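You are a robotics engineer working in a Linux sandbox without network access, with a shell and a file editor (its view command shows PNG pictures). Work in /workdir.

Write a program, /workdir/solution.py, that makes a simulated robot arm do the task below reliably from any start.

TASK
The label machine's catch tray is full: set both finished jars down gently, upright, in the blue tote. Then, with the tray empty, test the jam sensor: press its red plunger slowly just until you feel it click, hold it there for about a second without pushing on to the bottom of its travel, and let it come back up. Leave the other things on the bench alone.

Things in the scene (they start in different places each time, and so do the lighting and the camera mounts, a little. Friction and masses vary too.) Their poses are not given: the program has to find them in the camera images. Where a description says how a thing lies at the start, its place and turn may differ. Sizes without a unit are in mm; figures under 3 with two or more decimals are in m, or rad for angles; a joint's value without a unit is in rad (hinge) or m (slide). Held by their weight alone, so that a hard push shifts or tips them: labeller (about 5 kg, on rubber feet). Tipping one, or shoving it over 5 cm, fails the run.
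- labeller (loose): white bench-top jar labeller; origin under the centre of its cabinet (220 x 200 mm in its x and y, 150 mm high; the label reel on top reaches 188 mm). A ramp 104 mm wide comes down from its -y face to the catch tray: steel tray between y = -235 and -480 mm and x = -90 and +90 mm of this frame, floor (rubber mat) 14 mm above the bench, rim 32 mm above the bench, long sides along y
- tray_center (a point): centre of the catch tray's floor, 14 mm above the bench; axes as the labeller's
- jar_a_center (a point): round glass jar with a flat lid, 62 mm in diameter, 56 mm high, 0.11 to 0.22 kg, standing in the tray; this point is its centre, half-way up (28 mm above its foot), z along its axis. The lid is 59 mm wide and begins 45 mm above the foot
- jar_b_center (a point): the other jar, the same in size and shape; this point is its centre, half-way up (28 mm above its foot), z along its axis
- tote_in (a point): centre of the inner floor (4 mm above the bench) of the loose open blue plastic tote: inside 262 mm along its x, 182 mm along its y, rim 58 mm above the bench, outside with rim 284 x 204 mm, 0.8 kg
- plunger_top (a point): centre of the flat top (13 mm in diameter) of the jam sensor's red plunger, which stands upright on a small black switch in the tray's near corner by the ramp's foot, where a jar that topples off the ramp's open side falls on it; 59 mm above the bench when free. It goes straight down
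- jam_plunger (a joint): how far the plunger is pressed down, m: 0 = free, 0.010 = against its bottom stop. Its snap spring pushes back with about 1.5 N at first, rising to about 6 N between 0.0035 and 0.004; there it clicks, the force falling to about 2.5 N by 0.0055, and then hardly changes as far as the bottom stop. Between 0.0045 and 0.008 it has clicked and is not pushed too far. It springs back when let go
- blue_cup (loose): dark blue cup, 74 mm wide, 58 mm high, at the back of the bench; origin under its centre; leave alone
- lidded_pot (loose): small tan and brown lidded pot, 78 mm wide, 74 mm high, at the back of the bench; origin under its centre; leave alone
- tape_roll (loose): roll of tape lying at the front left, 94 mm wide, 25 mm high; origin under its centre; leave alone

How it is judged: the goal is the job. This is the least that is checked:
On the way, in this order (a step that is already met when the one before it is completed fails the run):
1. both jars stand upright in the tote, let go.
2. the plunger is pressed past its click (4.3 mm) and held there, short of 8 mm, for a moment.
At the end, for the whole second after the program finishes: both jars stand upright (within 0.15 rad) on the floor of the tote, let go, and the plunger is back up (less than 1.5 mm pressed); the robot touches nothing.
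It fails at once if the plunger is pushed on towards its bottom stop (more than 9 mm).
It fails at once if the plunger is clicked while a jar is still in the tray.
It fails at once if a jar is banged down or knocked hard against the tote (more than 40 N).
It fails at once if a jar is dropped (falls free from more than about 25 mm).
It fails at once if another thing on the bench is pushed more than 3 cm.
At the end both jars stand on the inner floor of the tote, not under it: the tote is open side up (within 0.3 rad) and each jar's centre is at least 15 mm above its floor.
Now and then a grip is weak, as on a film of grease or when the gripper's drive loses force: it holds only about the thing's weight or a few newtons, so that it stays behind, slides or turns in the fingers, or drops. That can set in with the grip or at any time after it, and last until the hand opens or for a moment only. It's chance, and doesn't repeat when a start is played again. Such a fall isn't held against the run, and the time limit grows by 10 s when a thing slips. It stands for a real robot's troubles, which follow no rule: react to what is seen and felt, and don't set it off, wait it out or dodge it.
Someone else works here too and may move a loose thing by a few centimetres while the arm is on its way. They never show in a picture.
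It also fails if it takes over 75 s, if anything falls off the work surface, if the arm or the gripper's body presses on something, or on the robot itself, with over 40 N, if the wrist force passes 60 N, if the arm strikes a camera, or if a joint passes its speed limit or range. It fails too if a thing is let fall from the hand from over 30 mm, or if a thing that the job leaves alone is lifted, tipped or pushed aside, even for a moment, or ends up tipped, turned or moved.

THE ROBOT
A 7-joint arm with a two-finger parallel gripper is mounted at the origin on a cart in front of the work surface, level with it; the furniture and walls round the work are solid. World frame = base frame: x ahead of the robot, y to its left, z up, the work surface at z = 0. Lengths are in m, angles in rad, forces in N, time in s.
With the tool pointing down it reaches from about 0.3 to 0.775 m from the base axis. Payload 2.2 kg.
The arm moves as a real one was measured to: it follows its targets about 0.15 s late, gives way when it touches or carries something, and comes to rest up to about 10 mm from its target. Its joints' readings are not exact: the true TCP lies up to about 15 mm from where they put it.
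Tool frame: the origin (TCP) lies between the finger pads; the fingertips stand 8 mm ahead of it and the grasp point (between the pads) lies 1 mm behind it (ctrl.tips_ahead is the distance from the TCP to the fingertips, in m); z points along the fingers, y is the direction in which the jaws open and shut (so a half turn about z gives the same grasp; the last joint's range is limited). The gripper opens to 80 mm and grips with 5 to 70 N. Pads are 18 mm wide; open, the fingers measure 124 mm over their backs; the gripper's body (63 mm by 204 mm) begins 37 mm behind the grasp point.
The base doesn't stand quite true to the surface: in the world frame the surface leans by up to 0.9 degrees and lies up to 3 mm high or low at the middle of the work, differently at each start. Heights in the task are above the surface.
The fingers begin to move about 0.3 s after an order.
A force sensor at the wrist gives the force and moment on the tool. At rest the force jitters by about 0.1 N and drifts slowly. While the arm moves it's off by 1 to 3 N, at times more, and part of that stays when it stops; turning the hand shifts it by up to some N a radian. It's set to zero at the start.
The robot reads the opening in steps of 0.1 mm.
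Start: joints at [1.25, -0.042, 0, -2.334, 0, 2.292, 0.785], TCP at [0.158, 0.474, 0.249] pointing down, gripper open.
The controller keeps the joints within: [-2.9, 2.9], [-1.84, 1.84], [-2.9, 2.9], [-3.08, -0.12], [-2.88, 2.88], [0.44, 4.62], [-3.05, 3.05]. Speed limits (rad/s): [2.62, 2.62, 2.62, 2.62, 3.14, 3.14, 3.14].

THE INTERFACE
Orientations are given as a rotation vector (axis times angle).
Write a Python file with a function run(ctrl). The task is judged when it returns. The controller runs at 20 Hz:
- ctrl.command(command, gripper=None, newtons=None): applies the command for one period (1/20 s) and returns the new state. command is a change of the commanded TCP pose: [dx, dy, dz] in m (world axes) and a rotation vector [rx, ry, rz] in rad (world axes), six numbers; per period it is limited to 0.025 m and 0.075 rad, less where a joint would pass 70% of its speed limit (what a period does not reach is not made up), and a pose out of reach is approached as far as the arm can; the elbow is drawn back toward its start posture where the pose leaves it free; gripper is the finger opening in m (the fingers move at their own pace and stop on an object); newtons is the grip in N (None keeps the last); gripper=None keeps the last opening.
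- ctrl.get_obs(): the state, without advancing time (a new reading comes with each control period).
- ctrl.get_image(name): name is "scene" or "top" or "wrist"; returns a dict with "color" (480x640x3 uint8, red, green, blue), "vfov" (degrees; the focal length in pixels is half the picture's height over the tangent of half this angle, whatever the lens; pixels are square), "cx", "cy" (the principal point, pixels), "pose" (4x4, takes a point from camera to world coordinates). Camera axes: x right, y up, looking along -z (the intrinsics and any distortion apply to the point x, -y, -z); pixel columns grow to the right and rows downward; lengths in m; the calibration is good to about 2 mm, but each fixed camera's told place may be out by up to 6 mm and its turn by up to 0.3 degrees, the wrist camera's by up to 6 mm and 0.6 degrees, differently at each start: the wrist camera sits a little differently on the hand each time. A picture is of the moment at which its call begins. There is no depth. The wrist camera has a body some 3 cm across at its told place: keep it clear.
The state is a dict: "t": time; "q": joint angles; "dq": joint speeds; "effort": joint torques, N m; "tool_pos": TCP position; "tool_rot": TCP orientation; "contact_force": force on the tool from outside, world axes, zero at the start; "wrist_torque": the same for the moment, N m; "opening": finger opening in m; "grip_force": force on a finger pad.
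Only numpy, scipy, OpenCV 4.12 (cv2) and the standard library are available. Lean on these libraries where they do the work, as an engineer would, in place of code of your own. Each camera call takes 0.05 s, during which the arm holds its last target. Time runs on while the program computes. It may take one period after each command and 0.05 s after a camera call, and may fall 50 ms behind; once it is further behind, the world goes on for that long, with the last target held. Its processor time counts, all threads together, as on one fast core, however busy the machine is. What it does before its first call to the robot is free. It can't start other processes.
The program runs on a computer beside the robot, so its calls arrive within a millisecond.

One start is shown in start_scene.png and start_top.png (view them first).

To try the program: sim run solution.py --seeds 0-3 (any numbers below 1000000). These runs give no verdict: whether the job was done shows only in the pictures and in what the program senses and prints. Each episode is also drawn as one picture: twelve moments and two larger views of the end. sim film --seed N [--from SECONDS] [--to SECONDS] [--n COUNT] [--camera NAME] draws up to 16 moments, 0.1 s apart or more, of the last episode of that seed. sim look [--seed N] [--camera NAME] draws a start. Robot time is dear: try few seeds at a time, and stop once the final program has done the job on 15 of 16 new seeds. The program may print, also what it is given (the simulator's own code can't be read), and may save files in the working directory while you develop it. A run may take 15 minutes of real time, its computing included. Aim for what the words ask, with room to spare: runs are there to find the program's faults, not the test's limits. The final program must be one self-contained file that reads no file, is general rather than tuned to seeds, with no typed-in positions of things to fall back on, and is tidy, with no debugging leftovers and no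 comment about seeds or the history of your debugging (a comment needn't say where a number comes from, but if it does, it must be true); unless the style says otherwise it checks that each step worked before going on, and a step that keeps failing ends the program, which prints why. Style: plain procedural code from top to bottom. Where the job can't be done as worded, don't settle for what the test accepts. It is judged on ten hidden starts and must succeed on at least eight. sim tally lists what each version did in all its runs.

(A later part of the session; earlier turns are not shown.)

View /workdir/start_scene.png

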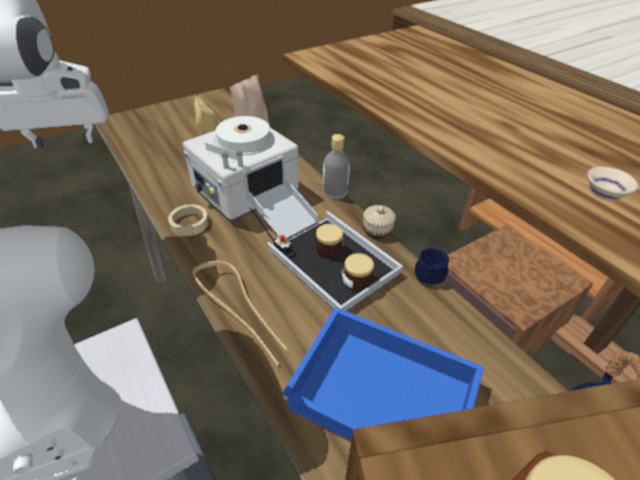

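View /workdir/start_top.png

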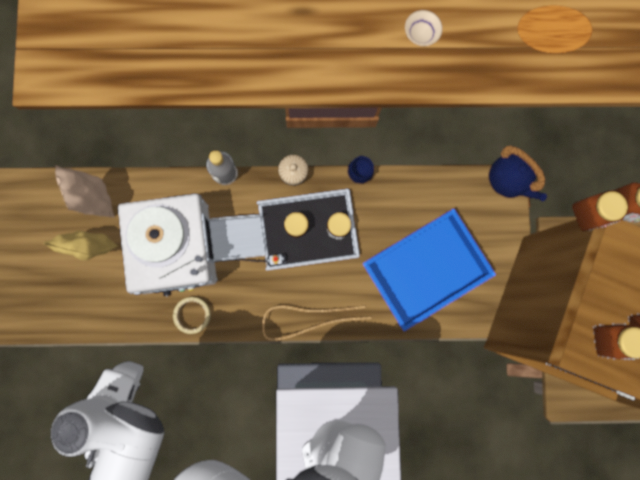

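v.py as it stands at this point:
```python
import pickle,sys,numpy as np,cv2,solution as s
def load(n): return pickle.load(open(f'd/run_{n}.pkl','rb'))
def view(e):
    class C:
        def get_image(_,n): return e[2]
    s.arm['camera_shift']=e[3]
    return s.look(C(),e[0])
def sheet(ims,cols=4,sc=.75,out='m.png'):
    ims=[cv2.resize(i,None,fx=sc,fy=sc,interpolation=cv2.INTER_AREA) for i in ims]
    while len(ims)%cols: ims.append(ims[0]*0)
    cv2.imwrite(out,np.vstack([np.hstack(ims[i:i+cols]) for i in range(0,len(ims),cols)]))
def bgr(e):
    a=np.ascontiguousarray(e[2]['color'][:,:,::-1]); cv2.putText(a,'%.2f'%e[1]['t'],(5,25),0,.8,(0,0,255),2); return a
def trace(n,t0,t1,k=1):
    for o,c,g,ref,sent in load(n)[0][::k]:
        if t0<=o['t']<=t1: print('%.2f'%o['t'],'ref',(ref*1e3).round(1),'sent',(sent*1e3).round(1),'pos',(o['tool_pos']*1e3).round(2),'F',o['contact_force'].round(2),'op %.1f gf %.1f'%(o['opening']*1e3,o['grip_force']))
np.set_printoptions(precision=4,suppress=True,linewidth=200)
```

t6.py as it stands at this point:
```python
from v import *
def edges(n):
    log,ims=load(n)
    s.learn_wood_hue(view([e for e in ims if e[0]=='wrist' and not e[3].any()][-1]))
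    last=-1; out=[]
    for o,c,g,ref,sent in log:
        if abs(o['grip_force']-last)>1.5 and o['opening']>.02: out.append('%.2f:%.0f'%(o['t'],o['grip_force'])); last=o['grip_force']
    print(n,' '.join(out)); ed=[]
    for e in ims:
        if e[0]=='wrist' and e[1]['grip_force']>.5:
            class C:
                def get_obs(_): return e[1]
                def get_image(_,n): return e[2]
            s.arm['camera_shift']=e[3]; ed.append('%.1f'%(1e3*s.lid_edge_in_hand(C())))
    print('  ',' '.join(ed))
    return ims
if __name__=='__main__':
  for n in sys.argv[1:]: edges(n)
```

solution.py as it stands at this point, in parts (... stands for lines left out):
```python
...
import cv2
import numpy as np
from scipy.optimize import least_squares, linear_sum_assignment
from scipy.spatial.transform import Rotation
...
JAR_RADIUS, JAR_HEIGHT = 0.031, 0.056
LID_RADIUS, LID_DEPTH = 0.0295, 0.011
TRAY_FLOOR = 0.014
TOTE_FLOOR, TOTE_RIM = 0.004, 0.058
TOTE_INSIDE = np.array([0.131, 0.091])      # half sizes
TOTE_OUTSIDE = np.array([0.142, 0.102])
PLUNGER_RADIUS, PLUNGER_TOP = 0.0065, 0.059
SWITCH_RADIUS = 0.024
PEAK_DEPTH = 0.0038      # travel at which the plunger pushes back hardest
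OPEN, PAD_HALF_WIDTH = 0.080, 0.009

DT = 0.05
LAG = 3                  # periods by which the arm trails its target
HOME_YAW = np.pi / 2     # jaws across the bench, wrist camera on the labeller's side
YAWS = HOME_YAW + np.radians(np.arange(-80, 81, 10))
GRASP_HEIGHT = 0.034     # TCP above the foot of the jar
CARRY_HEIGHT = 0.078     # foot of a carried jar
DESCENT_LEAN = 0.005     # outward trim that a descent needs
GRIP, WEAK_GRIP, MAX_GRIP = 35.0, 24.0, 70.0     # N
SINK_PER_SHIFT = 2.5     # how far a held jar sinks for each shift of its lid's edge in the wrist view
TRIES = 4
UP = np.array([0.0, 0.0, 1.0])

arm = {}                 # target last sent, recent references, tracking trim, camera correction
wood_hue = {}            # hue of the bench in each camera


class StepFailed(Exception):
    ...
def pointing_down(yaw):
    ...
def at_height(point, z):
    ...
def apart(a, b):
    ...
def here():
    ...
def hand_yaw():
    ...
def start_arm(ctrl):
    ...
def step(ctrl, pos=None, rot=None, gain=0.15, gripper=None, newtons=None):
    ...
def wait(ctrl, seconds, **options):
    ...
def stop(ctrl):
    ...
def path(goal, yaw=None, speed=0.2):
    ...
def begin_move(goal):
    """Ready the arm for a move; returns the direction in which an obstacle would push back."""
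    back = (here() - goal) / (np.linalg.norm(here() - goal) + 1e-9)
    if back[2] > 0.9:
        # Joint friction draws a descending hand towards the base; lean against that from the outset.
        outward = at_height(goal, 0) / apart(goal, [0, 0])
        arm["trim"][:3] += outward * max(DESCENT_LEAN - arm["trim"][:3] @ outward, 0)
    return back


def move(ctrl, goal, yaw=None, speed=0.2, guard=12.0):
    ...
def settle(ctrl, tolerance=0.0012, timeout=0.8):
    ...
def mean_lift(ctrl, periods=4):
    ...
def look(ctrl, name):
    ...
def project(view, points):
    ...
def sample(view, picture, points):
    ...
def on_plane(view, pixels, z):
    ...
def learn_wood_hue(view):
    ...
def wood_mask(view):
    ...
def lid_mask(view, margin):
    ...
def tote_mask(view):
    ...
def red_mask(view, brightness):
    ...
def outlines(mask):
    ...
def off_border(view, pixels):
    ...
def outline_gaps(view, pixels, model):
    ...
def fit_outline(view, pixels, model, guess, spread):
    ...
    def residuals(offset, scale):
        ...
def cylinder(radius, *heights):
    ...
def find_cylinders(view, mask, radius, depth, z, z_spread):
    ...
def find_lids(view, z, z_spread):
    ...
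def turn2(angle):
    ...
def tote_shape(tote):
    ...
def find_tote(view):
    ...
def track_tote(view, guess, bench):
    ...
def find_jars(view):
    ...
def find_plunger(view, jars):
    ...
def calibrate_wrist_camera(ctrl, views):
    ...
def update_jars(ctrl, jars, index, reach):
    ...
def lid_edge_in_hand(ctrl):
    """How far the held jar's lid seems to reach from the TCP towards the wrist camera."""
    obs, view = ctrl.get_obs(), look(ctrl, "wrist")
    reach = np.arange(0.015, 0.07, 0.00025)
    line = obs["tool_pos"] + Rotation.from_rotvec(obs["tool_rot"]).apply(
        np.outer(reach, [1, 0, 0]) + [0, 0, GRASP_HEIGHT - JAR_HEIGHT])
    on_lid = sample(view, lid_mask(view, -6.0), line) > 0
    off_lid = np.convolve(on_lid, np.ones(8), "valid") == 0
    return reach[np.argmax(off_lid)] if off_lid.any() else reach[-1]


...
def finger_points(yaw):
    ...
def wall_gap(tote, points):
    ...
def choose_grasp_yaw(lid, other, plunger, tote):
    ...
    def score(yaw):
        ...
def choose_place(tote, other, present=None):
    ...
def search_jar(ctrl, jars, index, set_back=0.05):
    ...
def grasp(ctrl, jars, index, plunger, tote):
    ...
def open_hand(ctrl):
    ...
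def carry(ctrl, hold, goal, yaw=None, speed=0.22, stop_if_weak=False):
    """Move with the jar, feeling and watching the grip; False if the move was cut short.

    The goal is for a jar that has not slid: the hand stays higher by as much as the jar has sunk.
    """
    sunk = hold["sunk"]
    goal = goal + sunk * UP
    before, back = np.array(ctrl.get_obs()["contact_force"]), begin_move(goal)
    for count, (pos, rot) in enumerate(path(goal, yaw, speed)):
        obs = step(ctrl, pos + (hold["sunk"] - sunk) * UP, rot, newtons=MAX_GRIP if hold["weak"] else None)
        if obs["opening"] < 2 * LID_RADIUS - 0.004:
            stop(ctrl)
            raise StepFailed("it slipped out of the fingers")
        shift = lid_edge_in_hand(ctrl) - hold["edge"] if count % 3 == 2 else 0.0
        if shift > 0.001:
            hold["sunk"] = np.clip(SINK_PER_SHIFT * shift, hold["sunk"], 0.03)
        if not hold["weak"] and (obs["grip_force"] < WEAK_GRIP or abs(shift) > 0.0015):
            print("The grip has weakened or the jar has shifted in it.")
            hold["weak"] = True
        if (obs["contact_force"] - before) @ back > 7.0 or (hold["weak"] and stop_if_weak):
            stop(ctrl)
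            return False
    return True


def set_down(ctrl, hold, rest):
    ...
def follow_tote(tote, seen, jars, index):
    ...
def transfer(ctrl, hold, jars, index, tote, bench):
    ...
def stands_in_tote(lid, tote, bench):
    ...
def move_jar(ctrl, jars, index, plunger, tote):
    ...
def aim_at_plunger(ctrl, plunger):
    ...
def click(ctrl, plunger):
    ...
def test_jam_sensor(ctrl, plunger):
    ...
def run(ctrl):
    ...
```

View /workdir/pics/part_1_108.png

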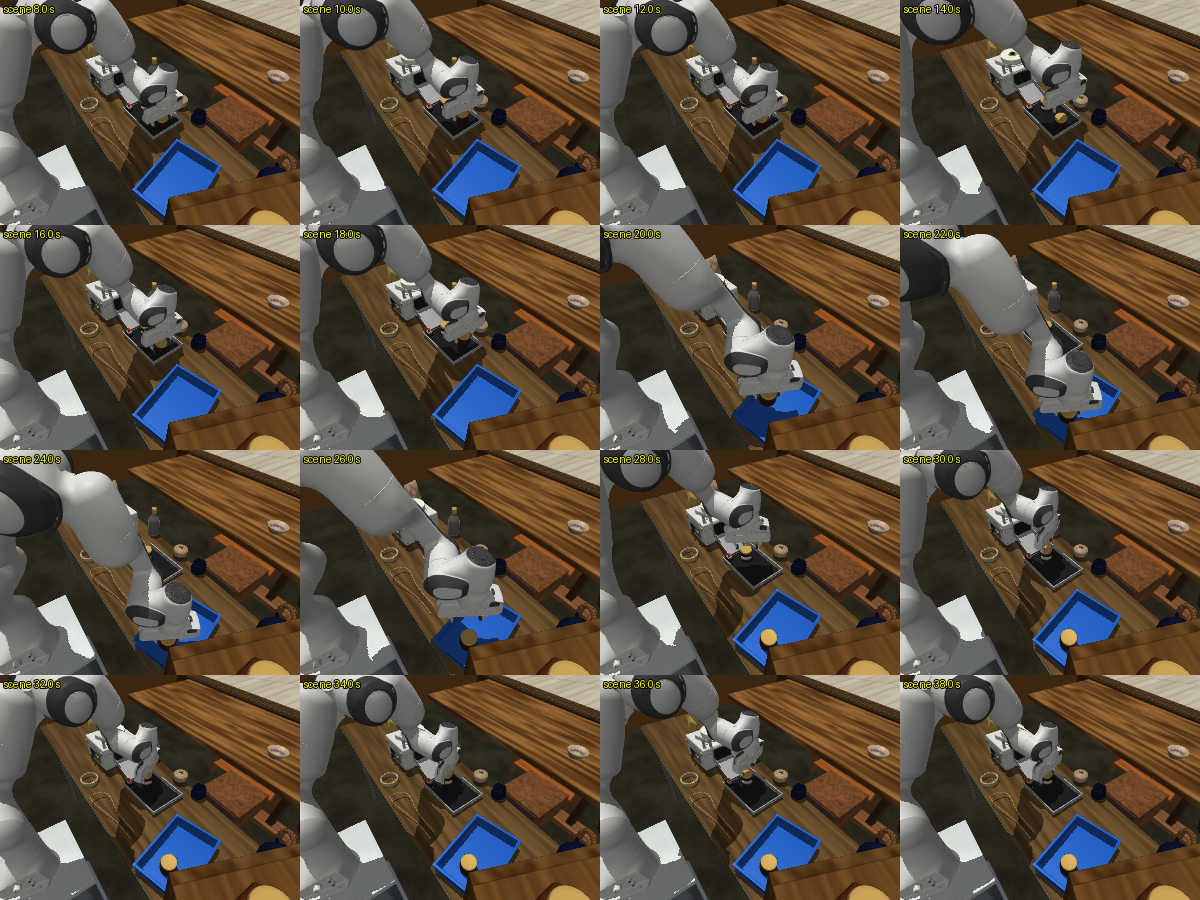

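```bash
cd /workdir; sed -i "s/pickle.dump((log,ims)/pickle.dump((log,ims[::2])/" wrap.txt; cat dbg.py wrap.txt > dev.py; sim run dev.py --seeds 108 > out.txt; grep -vE "track|plunger \[|calib" out.txt; python3 - <<'E'
from v import *
import re
t=open('out.txt').read(); n=re.search(r'run_(\d+)',t).group(1)
g=[float(x) for x in re.findall(r'grip (\d+\.\d)',t)]
for x in g:
    if x>18: trace(n,x-2.2,x+.8,2); print(); break
E
```

```text
seed 108: ran (63.72 s, 0.22 s of it while the program computed)
  peaks (forces smoothed over 0.04 s; joint_speed as a share of its limit): {'wrist_N': 6.23, 'joint_speed': 0.37}; upsets: ['tote was moved 27 mm at 3.5 s']
  printed:
    [array([ 0.5621, -0.0079,  0.0699]), array([0.5714, 0.1349, 0.0699])] [0.486  0.1618 0.059 ] [ 0.4519 -0.2492 -0.0003  0.2826]
    lids 4.5 [array([ 0.5653, -0.0043,  0.0774])] [ 0.5621 -0.0079  0.0699]
    lids 5.8 [array([ 0.5663, -0.0049,  0.0772])] [ 0.5653 -0.0043  0.0774]
    grip 8.6 0.0618 5.294778048992157 [ 0.5246 -0.2137 -0.3072]
    The grip is weak; gripping again.
    grip 9.9 0.061491 34.87115877214819 [-0.3494  0.0462  1.2857]
    The grip has weakened or the jar has shifted in it.
    SLIP 10.46 34.916713424026966 0.061491 0.01175000000000001 [ 0.5739 -0.0039  0.0808]
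    Putting the jar back to grip it afresh.
    down 13.3 -0.0017172623679283378 -1.06804450899126 [-3.427  -0.0071  6.7705] {'edge': np.float64(0.024750000000000008), 'sunk': np.float64(0.029375000000000026), 'weak': True}
    lids 15.2 [array([ 0.5628, -0.0052,  0.0766])] [ 0.5736 -0.0038  0.0674]
    lids 16.6 [array([ 0.5628, -0.0045,  0.0771])] [ 0.5628 -0.0052  0.0766]
    grip 18.6 0.061388 34.96242558583617 [-0.7289 -0.2072  0.4852]
    place [ 0.0246  0.3814 -0.2772  1.0472]
    place [ 0.0248  0.3812 -0.2775  1.0472]
    down 24.9 -0.005607490378544612 -1.4021741928788416 [-1.3839  0.894   3.6573] {'edge': np.float64(0.03850000000000002), 'sunk': np.float64(0.0025000000000000022), 'weak': False}
    lids 26.8 [array([ 0.3864, -0.2798,  0.0594])] [ 0.3812 -0.2775  0.0674]
    lids 29.2 [array([0.5775, 0.1377, 0.0785])] [0.5714 0.1349 0.0699]
    lids 31.6 [array([0.5755, 0.1373, 0.0787])] [0.5775 0.1377 0.0785]
    grip 33.6 0.061388 34.99066097334435 [-2.5607 -1.2937  3.5371]
    Putting the jar back to grip it afresh.
    down 34.8 0.0009084872301003549 -2.2954221763352867 [-1.8965 -0.7122  0.9463] {'edge': np.float64(0.03875000000000002), 'sunk': np.float64(0.0031250000000000028), 'weak': False}
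    lids 36.6 [array([0.582 , 0.1401, 0.0787])] [0.584  0.1399 0.0685]
    lids 38.0 [array([0.5817, 0.1408, 0.0791])] [0.582  0.1401 0.0787]
    grip 40.0 0.061388 34.976425437344005 [-1.0831 -0.3712  0.5335]
    place [ 0.0279  0.4821 -0.2477  1.0472]
    The grip has weakened or the jar has shifted in it.
    SLIP 42.52 34.96564845205285 0.061388 0.0015000000000000013 [ 0.5222 -0.089   0.1241]
    place [ 0.0276  0.4822 -0.2481  1.0472]
    down 47.1 -0.003303855123055602 -2.2197708216891776 [-0.8757  0.0022  1.1956] {'edge': np.float64(0.03875000000000002), 'sunk': np.float64(0.0037500000000000033), 'weak': True}
    lids 49.0 [array([ 0.4866, -0.251 ,  0.0616])] [ 0.4822 -0.2481  0.0685]
    Both jars stand in the tote and the tray is empty.
    click 59.27 5.8103966955058794 0.000405967338944338 0.004654590296960762
    The plunger clicked at 5.8 N and was held 6.2 mm down.
    up -0.00010559565434316298
    The plunger is back up; the job is done.
    LOG d/run_2254454.pkl
seed 108 drawn, picture: /workdir/pics/film_44_108.png
1 run
16.42 ref [562.8  -5.2 104.6] sent [560.8  -6.7 109.1] pos [565.45  -5.2  102.22] F [ 0.24 -0.05 -0.62] op 80.0 gf 0.0
16.52 ref [562.8  -5.2 104.6] sent [560.1  -6.7 109.7] pos [564.25  -5.1  103.86] F [0.04 0.17 0.3 ] op 80.0 gf 0.0
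16.67 ref [562.8  -5.2 103.4] sent [567.7  -6.8 108.5] pos [562.84  -5.11 105.69] F [-0.95 -0.15 -0.08] op 80.0 gf 0.0
16.77 ref [562.8  -5.2  99.9] sent [567.6  -6.8 104.6] pos [564.25  -5.07 106.78] F [ 0.57 -0.11  0.11] op 80.0 gf 0.0
16.87 ref [562.8  -5.2  94.3] sent [567.2  -6.8  98.1] pos [564.45  -5.12 106.86] F [-0.18 -0.14  0.34] op 80.0 gf 0.0
16.97 ref [562.8  -5.2  87.4] sent [566.7  -6.8  90. ] pos [563.86  -5.23 104.9 ] F [-0.49 -0.06  1.26] op 80.0 gf 0.0
17.07 ref [562.8  -5.2  79.6] sent [566.4  -6.8  81. ] pos [562.77  -5.39  98.72] F [ 0.34 -0.42  0.23] op 80.0 gf 0.0
17.17 ref [562.8  -5.2  71.9] sent [566.5  -6.7  72.1] pos [561.67  -5.46  89.2 ] F [ 1.04 -0.28  0.23] op 80.0 gf 0.0
17.27 ref [562.8  -5.2  65. ] sent [566.9  -6.6  64. ] pos [560.67  -5.46  78.68] F [-0.88 -0.25 -0.55] op 80.0 gf 0.0
17.37 ref [562.8  -5.2  59.4] sent [567.6  -6.5  57.7] pos [559.94  -5.41  69.21] F [ 0.88  0.58 -0.3 ] op 80.0 gf 0.0
17.47 ref [562.8  -5.2  55.9] sent [568.5  -6.5  54. ] pos [559.9   -5.32  61.87] F [ 0.46  0.4  -0.01] op 80.0 gf 0.0
17.57 ref [562.8  -5.2  54.6] sent [569.3  -6.4  52.8] pos [560.95  -5.26  57.19] F [0.23 0.5  0.09] op 80.0 gf 0.0
17.67 ref [562.8  -5.2  54.6] sent [569.8  -6.4  52.8] pos [562.46  -5.24  55.04] F [ 0.03 -0.28 -0.2 ] op 80.0 gf 0.0
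17.77 ref [562.8  -5.2  54.6] sent [569.8  -6.4  52.8] pos [563.93  -5.29  54.94] F [-0.21 -0.21  0.34] op 80.0 gf 0.0
17.87 ref [562.8  -5.2  54.6] sent [569.6  -6.4  52.8] pos [564.77  -5.32  55.44] F [-0.22  0.21  0.51] op 80.0 gf 0.0
17.97 ref [562.8  -5.2  54.6] sent [569.6  -6.4  52.8] pos [564.87  -5.32  55.5 ] F [0.03 0.15 0.  ] op 80.0 gf 0.0
18.07 ref [562.8  -5.2  54.6] sent [569.6  -6.4  52.8] pos [564.88  -5.32  55.51] F [-0.06  0.2   0.08] op 80.0 gf 0.0
18.17 ref [562.8  -5.2  54.6] sent [569.6  -6.4  52.8] pos [564.87  -5.3   55.5 ] F [0.06 0.13 0.12] op 73.9 gf 0.0
18.27 ref [562.8  -5.2  54.6] sent [569.6  -6.4  52.8] pos [564.87  -5.28  55.49] F [-1.34  0.09  0.97] op 64.3 gf 0.8
18.37 ref [562.8  -5.2  54.6] sent [569.6  -6.4  52.8] pos [564.86  -5.28  55.47] F [-0.38 -0.1   0.59] op 61.4 gf 35.0
18.47 ref [562.8  -5.2  54.6] sent [569.6  -6.4  52.8] pos [564.86  -5.26  55.46] F [-0.51 -0.09  0.65] op 61.4 gf 35.0
18.57 ref [562.8  -5.2  54.6] sent [569.6  -6.4  52.8] pos [564.87  -5.27  55.47] F [-0.73 -0.21  0.49] op 61.4 gf 35.0
18.72 ref [562.8  -5.2  58.4] sent [569.3  -6.4  56.3] pos [564.86  -5.27  55.47] F [-0.62 -0.06  0.61] op 61.4 gf 35.0
18.87 ref [562.8  -5.2  68.6] sent [568.7  -6.3  66.4] pos [565.57  -5.24  55.93] F [ 0.14  0.26 -1.44] op 61.4 gf 35.0
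18.97 ref [562.8  -5.2  83.1] sent [567.7  -6.3  81.1] pos [567.8   -5.16  57.65] F [-0.26 -0.11 -2.25] op 61.4 gf 35.0
19.12 ref [562.8  -5.2  98.5] sent [566.5  -6.3  97.7] pos [572.87  -5.09  69.15] F [ 1.28  0.29 -2.49] op 61.4 gf 35.0
19.27 ref [562.8  -5.2 111.3] sent [565.3  -6.4 111.7] pos [574.58  -4.99  89.03] F [0.16 1.07 0.1 ] op 61.4 gf 35.0
19.37 ref [562.8  -5.2 118.5] sent [564.1  -6.4 119.5] pos [574.44  -4.95 102.55] F [-0.1   0.08 -1.03] op 61.4 gf 35.0
```

```bash
cd /workdir; python3 -c "
from v import *
log,ims=load(2254454); s.wood_hue['wrist']=33
o=[]
for e in ims:
    t=e[1]['t']
    if e[0]=='wrist' and (9.8<t<10.6 or 18.5<t<19.1 or 39.9<t<40.5 or 42<t<43.2):
        v=view(e); o+=[bgr(e),cv2.cvtColor(s.lid_mask(v,-6),8)]
        print(t); print(v['hsv'][300:370:7,365].round(2).T)
sheet(o[:24],6,.5)" | head -60
```

View /workdir/m.png

```text
9.8583
[[24.81 23.69 24.51 24.77 32.26 34.   40.93 47.01 51.42 58.2 ]
 [ 0.27  0.3   0.35  0.41  0.38  0.43  0.46  0.43  0.38  0.25]
 [ 0.48  0.51  0.53  0.57  0.5   0.53  0.86  0.95  0.99  1.  ]]
10.2583
[[23.92 22.97 23.83 24.05 24.55 33.23 40.25 43.88 50.17 57.93]
 [ 0.27  0.31  0.36  0.41  0.45  0.44  0.46  0.45  0.4   0.27]
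 [ 0.46  0.49  0.51  0.55  0.59  0.52  0.84  0.9   0.98  1.  ]]
18.5667
[[24.13 24.71 24.83 31.57 40.   39.86 46.65 55.07 60.   60.  ]
 [ 0.37  0.42  0.46  0.45  0.46  0.48  0.44  0.33  0.13  0.11]
 [ 0.44  0.47  0.52  0.45  0.74  0.79  0.95  1.    1.    1.  ]]
18.9667
[[24.44 24.95 25.11 32.03 40.   41.02 46.56 54.87 60.   60.  ]
 [ 0.38  0.42  0.47  0.45  0.46  0.47  0.44  0.34  0.13  0.11]
 [ 0.44  0.47  0.51  0.45  0.73  0.87  0.95  1.    1.    1.  ]]
40.2167
[[23.14 23.47 22.94 36.91 38.95 39.41 41.96 53.93 58.18 56.3 ]
 [ 0.59  0.59  0.6   0.51  0.5   0.49  0.48  0.36  0.27  0.32]
 [ 0.31  0.35  0.39  0.46  0.62  0.75  0.89  1.    1.    1.  ]]
42.1167
[[23.42 24.4  24.23 37.35 39.2  39.81 44.8  56.68 58.94 58.07]
 [ 0.59  0.6   0.6   0.51  0.5   0.49  0.46  0.31  0.22  0.27]
 [ 0.34  0.38  0.42  0.5   0.68  0.81  0.93  1.    1.    1.  ]]
42.5167
[[23.44 23.75 29.01 36.87 38.93 39.42 41.74 53.93 57.75 55.73]
 [ 0.6   0.6   0.58  0.52  0.5   0.5   0.48  0.36  0.28  0.33]
 [ 0.31  0.35  0.3   0.45  0.63  0.75  0.89  0.99  1.    1.  ]]
42.9167
[[ 8.6  16.4  23.4  35.77 38.98 39.58 46.48 57.41 59.6  58.55]
 [ 0.39  0.46  0.46  0.47  0.48  0.49  0.45  0.28  0.2   0.25]
 [ 0.35  0.39  0.36  0.52  0.71  0.85  0.95  1.    1.    1.  ]]
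```

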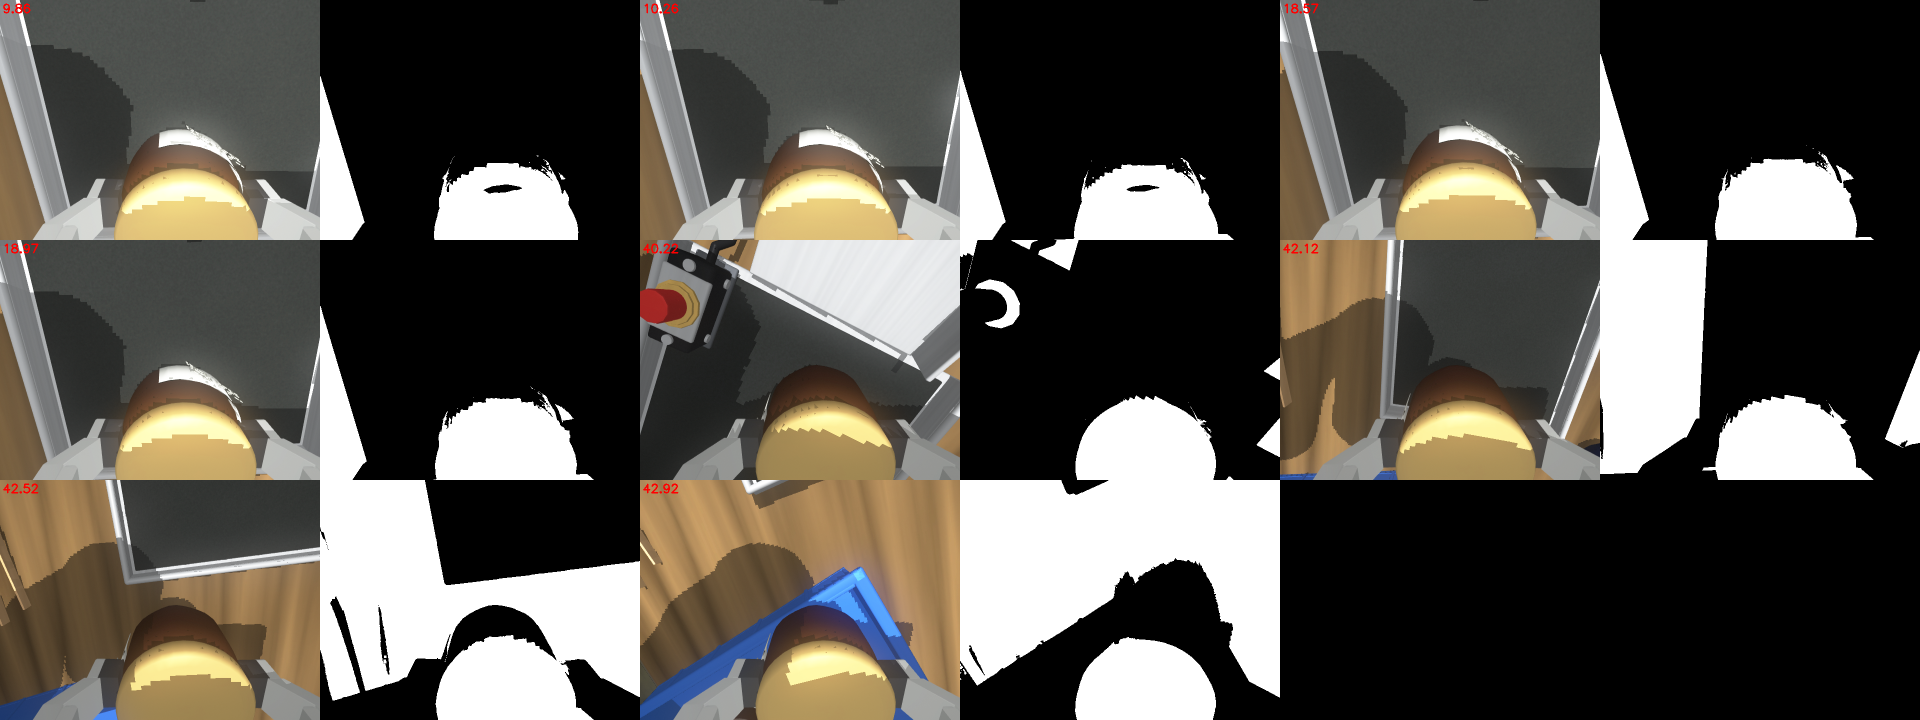

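```bash
cd /workdir; python3 - <<'E'
s=open('dbg.py').read()
def rep(a,b):
    global s
    assert a in s,a
    s=s.replace(a,b)
rep("    on_lid = sample(view, lid_mask(view, -6.0), line) > 0\n",
    "    glare = sample(view, view[\"hsv\"], line)[:, 2] > 0.9\n    on_lid = glare | (sample(view, lid_mask(view, -5.0), line) > 0)\n")
rep('''        if shift > 0.001:
''','''        if shift > SLIP_SHIFT:
''')
rep("abs(shift) > 0.0015","abs(shift) > SLIP_SHIFT")
rep("SINK_PER_SHIFT = 2.5     # how far a held jar sinks for each shift of its lid's edge in the wrist view\n",
    "SLIP_SHIFT = 0.0025      # shift of a held lid's edge, in the wrist view, that counts as a slip\nSINK_PER_SHIFT = 2.5     # how much farther the jar sinks than that edge seems to shift\n")
rep('''    if back[2] > 0.9:
        # Joint friction draws a descending hand towards the base; lean against that from the outset.
        outward = at_height(goal, 0) / apart(goal, [0, 0])
        arm["trim"][:3] += outward * max(DESCENT_LEAN - arm["trim"][:3] @ outward, 0)
''','''    if abs(back[2]) > 0.9:
        # Joint friction draws a descending hand towards the base and a rising one away from it.
        lean = np.sign(back[2]) * at_height(goal, 0) / apart(goal, [0, 0])
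        arm["trim"][:3] += lean * max(FRICTION_LEAN - arm["trim"][:3] @ lean, 0)
''')
rep("DESCENT_LEAN = 0.005     # outward trim that a descent needs","FRICTION_LEAN = 0.005    # sideways trim that keeps a vertical move straight")
rep('''    for count, (pos, rot) in enumerate(path(goal, yaw, speed)):
        obs = step(ctrl, pos + (hold''','''    guard = 15.0 if back[2] < -0.9 else 7.0     # lifting also sheds the grip's push on the floor
    for count, (pos, rot) in enumerate(path(goal, yaw, speed)):
        obs = step(ctrl, pos + (hold''')
rep("@ back > 7.0 or","@ back > guard or")
open('dbg.py','w').write(s)
open('solution.py','w').write(''.join(l for l in s.splitlines(True) if '# DBG' not in l))
E
python3 t6.py 2254454 2246791 2245070 2246585 2246563 2245107 2>&1 | cut -c1-260; cat dbg.py wrap.txt > dev.py; sim run dev.py --seeds 108,7 > out.txt; grep -vE "track|plunger \[|calib|place|lids" out.txt; python3 - <<'E'
from v import *
import re
for n in re.findall(r'run_(\d+)',open('out.txt').read())+['2254454']:
    log,_=load(n); up=[];dn=[]
    for i in range(6,len(log)):
        o,c,g,ref,sent=log[i]; d=ref-log[i-6][3]
        if .04<o['tool_pos'][2]<.09 and np.linalg.norm(d[:2])<.001 and abs(d[2])>.005 and o['opening']>.02: (up if d[2]>0 else dn).append(s.apart(ref,o['tool_pos']))
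    print(n,'drift up',np.percentile(up,[50,100]),'down',np.percentile(dn,[50,100]))
E
```

```text
2254454 8.31:35 8.51:15 8.56:5 8.91:0 9.61:35 13.86:0 18.32:35 25.47:0 33.22:2 33.32:35 34.17:33 35.37:0 39.72:2 39.77:35 42.62:70 47.62:0
   36.8 36.0 38.5 38.8 38.5 38.3 38.5 39.3 37.5 37.3 37.5 37.5 37.3 38.5 40.0 38.8 39.0 39.8 39.8 40.0 40.0 38.3 38.3 38.3 38.3 38.3
2246791 8.45:1 8.50:35 9.50:20 9.55:10 9.65:35 15.35:0 23.40:35 30.15:0
   35.5 35.5 35.5 35.5 36.5 37.5 37.5 37.5 37.5 37.5 36.3 36.3 36.3 36.3 36.3 36.3 36.3 36.3 36.3 36.3 36.3 36.3 36.0 36.0 36.0 36.0 36.0 36.0
2245070 8.13:1 8.18:35 14.78:0 22.83:35 28.93:0
   37.5 37.5 37.5 37.5 37.5 37.5 37.5 37.5 37.5 37.5 37.5 37.5 37.5 37.5 37.5 37.0 37.0 37.0 37.0 37.0 37.0 37.0 37.0 37.0 37.0 37.0 37.0 37.0 37.0 37.0 37.0 37.0
2246585 8.45:1 8.50:35 14.70:0 21.90:35 28.90:0
   35.8 35.8 35.8 35.8 35.8 35.8 35.8 35.8 35.8 35.8 35.8 35.8 35.8 35.8 35.8 35.8 36.8 36.8 37.0 37.0 37.0 37.0 37.0 37.0 37.0 37.0 37.0 37.0 36.8 36.8 36.8 36.8 36.8 36.5 36.8 36.5 36.8
2246563 8.52:1 8.57:35 14.92:0 23.47:35 30.32:0
   35.3 35.3 35.3 35.3 35.3 35.3 35.3 35.3 35.3 35.3 35.3 35.3 35.3 35.3 35.3 36.3 36.3 36.3 36.3 36.3 36.3 36.3 36.3 36.3 36.3 36.3 36.5 36.5 36.5 36.5 36.5 36.5 36.3
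2245107 8.53:1 8.57:35 14.72:0 22.93:35 29.48:0
   34.5 34.5 34.5 34.5 34.5 34.5 34.5 34.5 34.3 34.3 34.3 34.5 34.3 34.3 35.0 35.0 35.0 34.8 34.8 35.0 35.0 34.8 34.8 35.0 35.0 34.8 35.0 34.8 35.0 35.0
seed 108: ran (50.02 s, 0.17 s of it while the program computed)
  peaks (forces smoothed over 0.04 s; joint_speed as a share of its limit): {'wrist_N': 7.1, 'joint_speed': 0.37}; upsets: ['tote was moved 27 mm at 3.6 s']
  printed:
    [array([ 0.5621, -0.0079,  0.0699]), array([0.5714, 0.1349, 0.0699])] [0.486  0.1618 0.059 ] [ 0.4519 -0.2492 -0.0003  0.2826]
    grip 8.6 0.061491 34.95244877412915 [-0.2349 -0.2716  1.4613]
    down 14.9 -0.007379856917981542 -1.613134613618423 [-1.4534  0.7628  3.6692] {'edge': np.float64(0.03700000000000002), 'sunk': 0.0, 'weak': False}
    grip 24.2 0.061696999999999995 12.566952556371689 [-0.6111 -0.8559  0.5477]
    The grip is weak; gripping again.
    grip 25.5 0.061388 34.99057061271742 [-2.1996 -0.8153  2.6999]
    down 32.4 -0.004061775888230354 -2.125315362074788 [-0.9128  0.1604  0.911 ] {'edge': np.float64(0.03800000000000002), 'sunk': 0.0, 'weak': False}
    Both jars stand in the tote and the tray is empty.
    click 45.57 5.813533616729476 0.00026558025874040547 0.004816414209378339
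    The plunger clicked at 5.8 N and was held 6.6 mm down.
    up -0.00020802808797681926
    The plunger is back up; the job is done.
    LOG d/run_2255280.pkl
seed 7: ran (47.78 s, 0.13 s of it while the program computed)
  peaks (forces smoothed over 0.04 s; joint_speed as a share of its limit): {'wrist_N': 5.99, 'joint_speed': 0.36}
  printed:
    [array([ 0.5242, -0.0111,  0.07  ]), array([0.5491, 0.0886, 0.07  ])] [0.4663 0.17   0.059 ] [ 0.4993 -0.2612 -0.0001  2.2352]
    grip 8.5 0.061491 34.96510572382249 [-0.3429  0.0312  0.8673]
    down 14.2 -0.005237469655707858 -1.508813748378398 [-2.0718  1.533   5.7231] {'edge': np.float64(0.03550000000000002), 'sunk': 0.0, 'weak': False}
    grip 22.9 0.061388 34.987136532363365 [0.0755 0.1393 1.8151]
    down 29.8 -0.0042375368525452844 -1.5092101217115443 [-1.3788  0.6299  1.543 ] {'edge': np.float64(0.03625000000000002), 'sunk': 0.0, 'weak': False}
    Both jars stand in the tote and the tray is empty.
    click 43.33 5.785743529787001 -0.00023260069137483186 0.004823115181893392
    The plunger clicked at 5.8 N and was held 6.5 mm down.
    up -0.0001876720525682135
    The plunger is back up; the job is done.
    LOG d/run_2255319.pkl
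seed 7 drawn, picture: /workdir/pics/film_46_7.png
seed 108 drawn, picture: /workdir/pics/film_46_108.png
2 run
2255280 drift up [0.002  0.0095] down [0.0025 0.005 ]
2255319 drift up [0.0019 0.0093] down [0.0021 0.0042]
2254454 drift up [0.0067 0.0162] down [0.0025 0.005 ]
```

```bash
cd /workdir; grep -c DBG solution.py; python3 -m pyflakes solution.py 2>&1 | head -3; sim run solution.py --seeds 200-207 | grep -vE "printed|drawn"; sim run solution.py --seeds 208-215 | grep -vE "printed|drawn"; python3 -c "
import cv2,numpy as np,glob
o=[]
for s in range(200,216):
    a=cv2.imread(glob.glob(f'pics/film_*_{s}.png')[0]); t=a[800:1020,690:1130].copy(); w=cv2.resize(a[820:1060,240:420],(165,220)); c=np.hstack([t,w]); cv2.putText(c,str(s),(5,20),0,.7,(0,255,255),2); o.append(c)
o+=[o[0]*0]*2
cv2.imwrite('m.png',np.vstack([np.hstack(o[i:i+3]) for i in range(0,18,3)]))"
```

View /workdir/m.png

```text
0
seed 200: ran (46.27 s, 0.07 s of it while the program computed)
  peaks (forces smoothed over 0.04 s; joint_speed as a share of its limit): {'wrist_N': 6.68, 'joint_speed': 0.41}
    Both jars stand in the tote and the tray is empty.
    The plunger clicked at 6.2 N and was held 6.1 mm down.
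    The plunger is back up; the job is done.
seed 201: ran (46.95 s)
  peaks (forces smoothed over 0.04 s; joint_speed as a share of its limit): {'wrist_N': 5.97, 'joint_speed': 0.62}
    Both jars stand in the tote and the tray is empty.
    The plunger clicked at 6.0 N and was held 6.3 mm down.
    The plunger is back up; the job is done.
seed 202: ran (46.47 s, 0.07 s of it while the program computed)
  peaks (forces smoothed over 0.04 s; joint_speed as a share of its limit): {'wrist_N': 6.03, 'joint_speed': 0.37}
    Both jars stand in the tote and the tray is empty.
    The plunger clicked at 6.2 N and was held 6.0 mm down.
    The plunger is back up; the job is done.
seed 203: ran (45.67 s, 0.32 s of it while the program computed)
  peaks (forces smoothed over 0.04 s; joint_speed as a share of its limit): {'wrist_N': 6.01, 'joint_speed': 0.51}; upsets: ['tote was moved 23 mm at 10.2 s']
    Both jars stand in the tote and the tray is empty.
    The plunger clicked at 6.0 N and was held 6.4 mm down.
    The plunger is back up; the job is done.
seed 204: ran (46.98 s, 0.23 s of it while the program computed)
  peaks (forces smoothed over 0.04 s; joint_speed as a share of its limit): {'wrist_N': 6.02, 'joint_speed': 0.5}
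    Both jars stand in the tote and the tray is empty.
    The plunger clicked at 5.9 N and was held 6.4 mm down.
    The plunger is back up; the job is done.
seed 205: ran (47.32 s, 0.07 s of it while the program computed)
  peaks (forces smoothed over 0.04 s; joint_speed as a share of its limit): {'wrist_N': 6.0, 'joint_speed': 0.37}; upsets: ['tote was moved 21 mm at 3.4 s']
    Both jars stand in the tote and the tray is empty.
    The plunger clicked at 6.0 N and was held 6.0 mm down.
    The plunger is back up; the job is done.
seed 206: ran (47.08 s, 0.12 s of it while the program computed)
  peaks (forces smoothed over 0.04 s; joint_speed as a share of its limit): {'wrist_N': 8.16, 'joint_speed': 0.36}; upsets: ['tote was moved 22 mm at 10.4 s']
    Both jars stand in the tote and the tray is empty.
    The plunger clicked at 5.7 N and was held 6.5 mm down.
    The plunger is back up; the job is done.
seed 207: ran (48.74 s, 0.19 s of it while the program computed)
  peaks (forces smoothed over 0.04 s; joint_speed as a share of its limit): {'wrist_N': 6.04, 'joint_speed': 0.45}; upsets: ['tote was moved 16 mm at 3.3 s']
    The grip is weak; gripping again.
    Both jars stand in the tote and the tray is empty.
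    The plunger clicked at 5.9 N and was held 7.0 mm down.
    The plunger is back up; the job is done.
8 run
seed 208: ran (48.9 s, 0.1 s of it while the program computed)
  peaks (forces smoothed over 0.04 s; joint_speed as a share of its limit): {'wrist_N': 6.0, 'joint_speed': 0.41}
    The grip is weak; gripping again.
    Both jars stand in the tote and the tray is empty.
    The plunger clicked at 5.7 N and was held 6.5 mm down.
    The plunger is back up; the job is done.
seed 209: ran (47.48 s, 0.23 s of it while the program computed)
  peaks (forces smoothed over 0.04 s; joint_speed as a share of its limit): {'wrist_N': 6.07, 'joint_speed': 0.36}
    Both jars stand in the tote and the tray is empty.
    The plunger clicked at 6.2 N and was held 6.2 mm down.
    The plunger is back up; the job is done.
seed 210: ran (47.24 s, 0.14 s of it while the program computed)
  peaks (forces smoothed over 0.04 s; joint_speed as a share of its limit): {'wrist_N': 6.01, 'joint_speed': 0.36}; upsets: ['tote was moved 23 mm at 10.3 s']
    Both jars stand in the tote and the tray is empty.
    The plunger clicked at 5.9 N and was held 6.3 mm down.
    The plunger is back up; the job is done.
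seed 211: ran (47.51 s, 0.16 s of it while the program computed)
  peaks (forces smoothed over 0.04 s; joint_speed as a share of its limit): {'wrist_N': 5.98, 'joint_speed': 0.49}; upsets: ['tote was moved 22 mm at 10.2 s']
    Both jars stand in the tote and the tray is empty.
    The plunger clicked at 5.8 N and was held 6.8 mm down.
    The plunger is back up; the job is done.
seed 212: ran (45.96 s, 0.11 s of it while the program computed)
  peaks (forces smoothed over 0.04 s; joint_speed as a share of its limit): {'wrist_N': 6.04, 'joint_speed': 0.36}
    Both jars stand in the tote and the tray is empty.
    The plunger clicked at 5.9 N and was held 6.6 mm down.
    The plunger is back up; the job is done.
seed 213: ran (45.68 s, 0.12 s of it while the program computed)
  peaks (forces smoothed over 0.04 s; joint_speed as a share of its limit): {'wrist_N': 6.01, 'joint_speed': 0.46}
    Both jars stand in the tote and the tray is empty.
    The plunger clicked at 6.1 N and was held 6.7 mm down.
    The plunger is back up; the job is done.
seed 214: ran (46.79 s, 0.24 s of it while the program computed)
  peaks (forces smoothed over 0.04 s; joint_speed as a share of its limit): {'wrist_N': 5.96, 'joint_speed': 0.46}; upsets: ['tote was moved 24 mm at 3.4 s']
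    Both jars stand in the tote and the tray is empty.
    The plunger clicked at 5.6 N and was held 6.4 mm down.
    The plunger is back up; the job is done.
seed 215: ran (45.48 s, 0.12 s of it while the program computed)
  peaks (forces smoothed over 0.04 s; joint_speed as a share of its limit): {'wrist_N': 6.07, 'joint_speed': 0.41}; upsets: ['tote was moved 25 mm at 3.3 s']
    Both jars stand in the tote and the tray is empty.
    The plunger clicked at 6.2 N and was held 5.8 mm down.
    The plunger is back up; the job is done.
8 run
```

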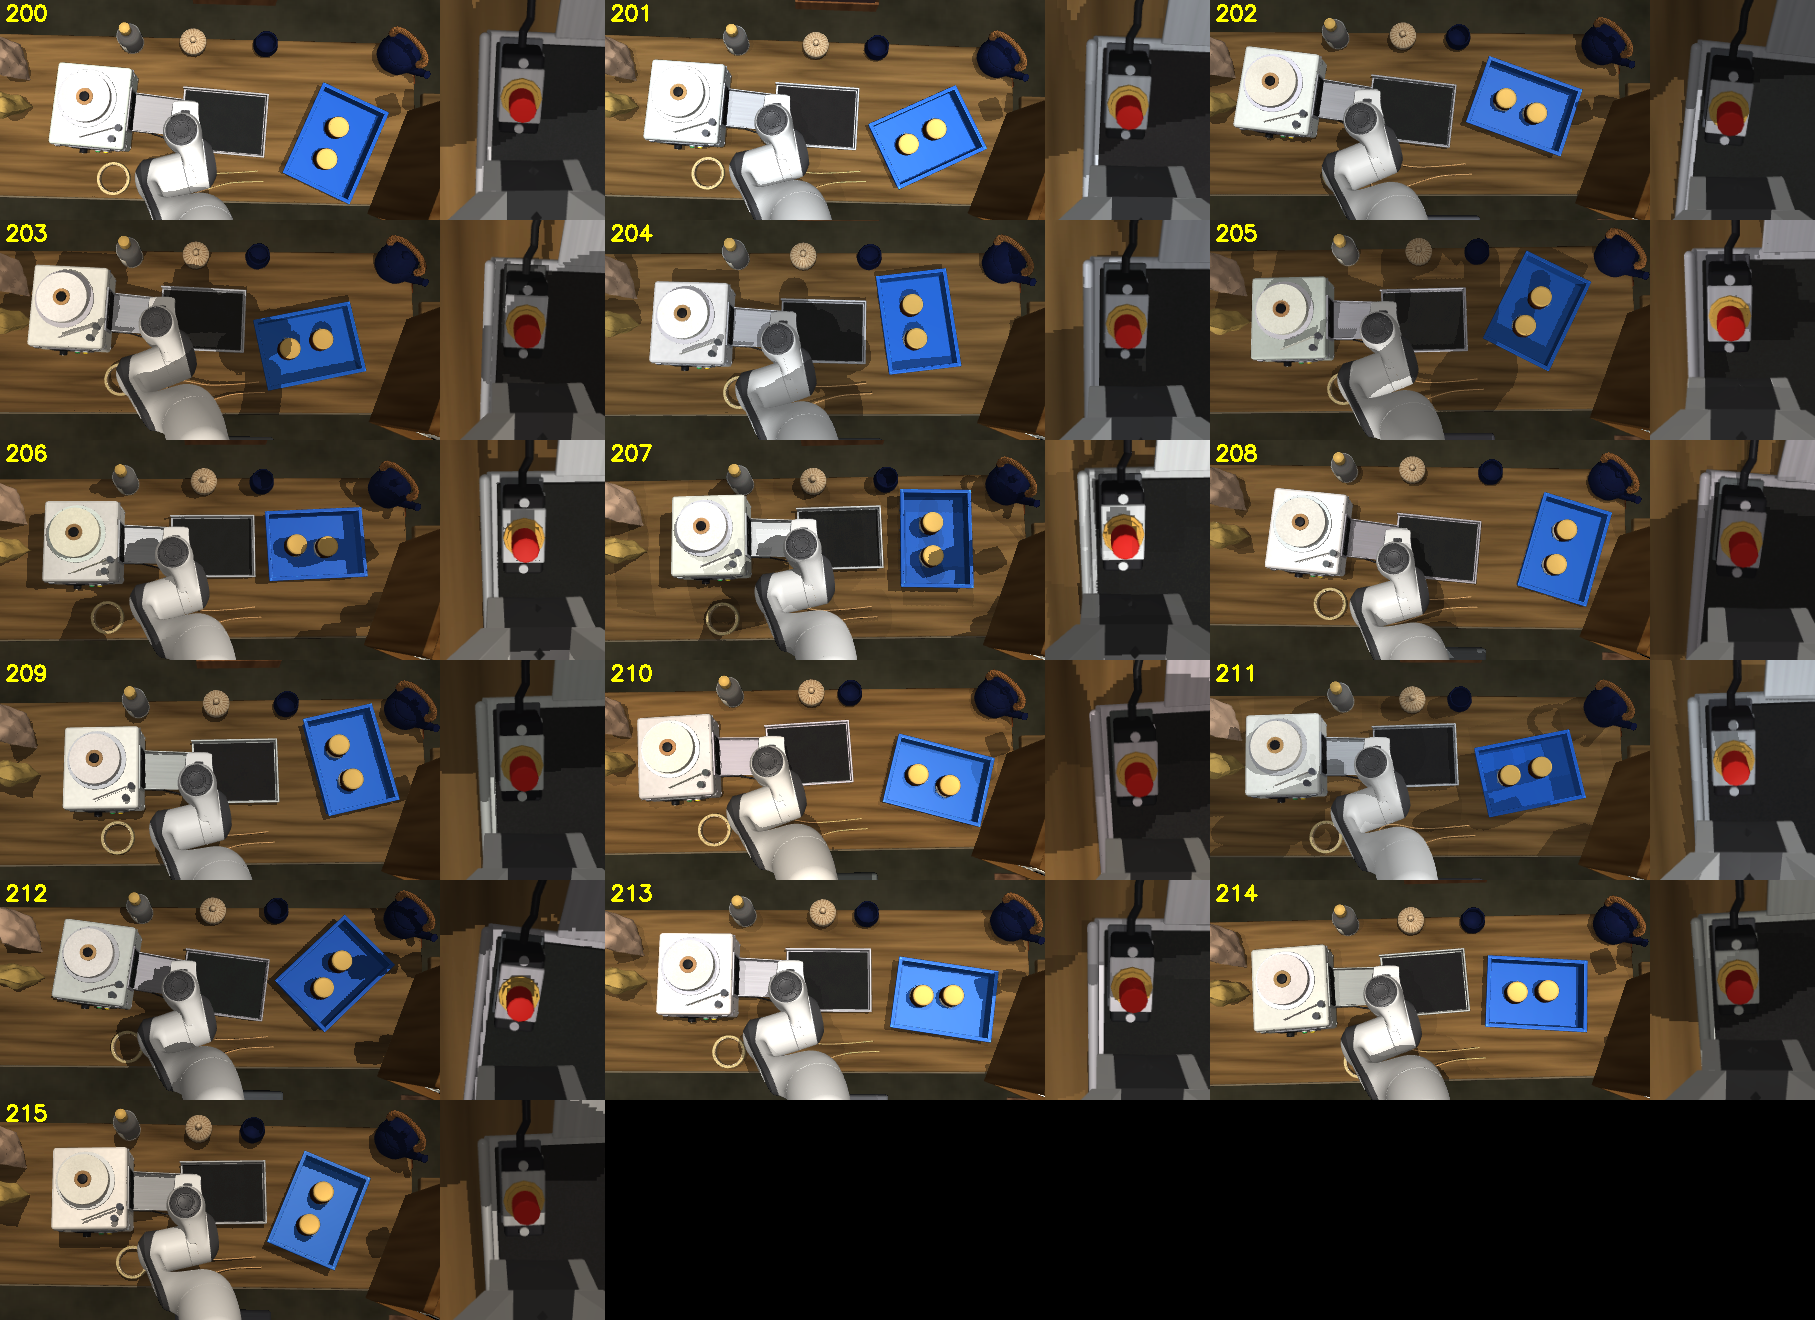

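```bash
cd /workdir; sim tally; rm -rf d t[1-7].py v.py p1.py inj.py dev.py dbg.py wrap.txt out.txt m.png m2.png __pycache__; grep -nE "seed|DBG|open\(" solution.py; ls
```

```text
version 1, p1.py: 1 runs, on seeds 0; peak wrist force 30 N, highest fall 0 mm, largest shift of a thing to be left alone 0 mm
version 2, dev.py: 2 runs, on seeds 0-1; peak wrist force 6 N, highest fall 0 mm, largest shift of a thing to be left alone 0 mm
version 3, dev.py: 4 runs, on seeds 1-4; peak wrist force 14 N, highest fall 0 mm, largest shift of a thing to be left alone 0 mm
version 4, dev.py: 12 runs, on seeds 1,5-15; peak wrist force 10 N, highest fall 0 mm, largest shift of a thing to be left alone 0 mm
version 5, inj.py: 4 runs, on seeds 16-19; peak wrist force 6 N, highest fall 49 mm, largest shift of a thing to be left alone 0 mm
version 6, dbg.py: 4 runs, on seeds 3,13,18-19; peak wrist force 8 N, highest fall 0 mm, largest shift of a thing to be left alone 0 mm
version 7, solution.py: 16 runs, on seeds 100-115; peak wrist force 10 N, highest fall 0 mm, largest shift of a thing to be left alone 0 mm
version 8, dev.py: 1 runs, on seeds 108; peak wrist force 6 N, highest fall 1 mm, largest shift of a thing to be left alone 0 mm
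version 9, dev.py: 2 runs, on seeds 7,108; peak wrist force 7 N, highest fall 0 mm, largest shift of a thing to be left alone 0 mm
version 10, solution.py as it stands: 16 runs, on seeds 200-215; peak wrist force 8 N, highest fall 0 mm, largest shift of a thing to be left alone 0 mm
pics
solution.py
start_scene.png
start_top.png
```

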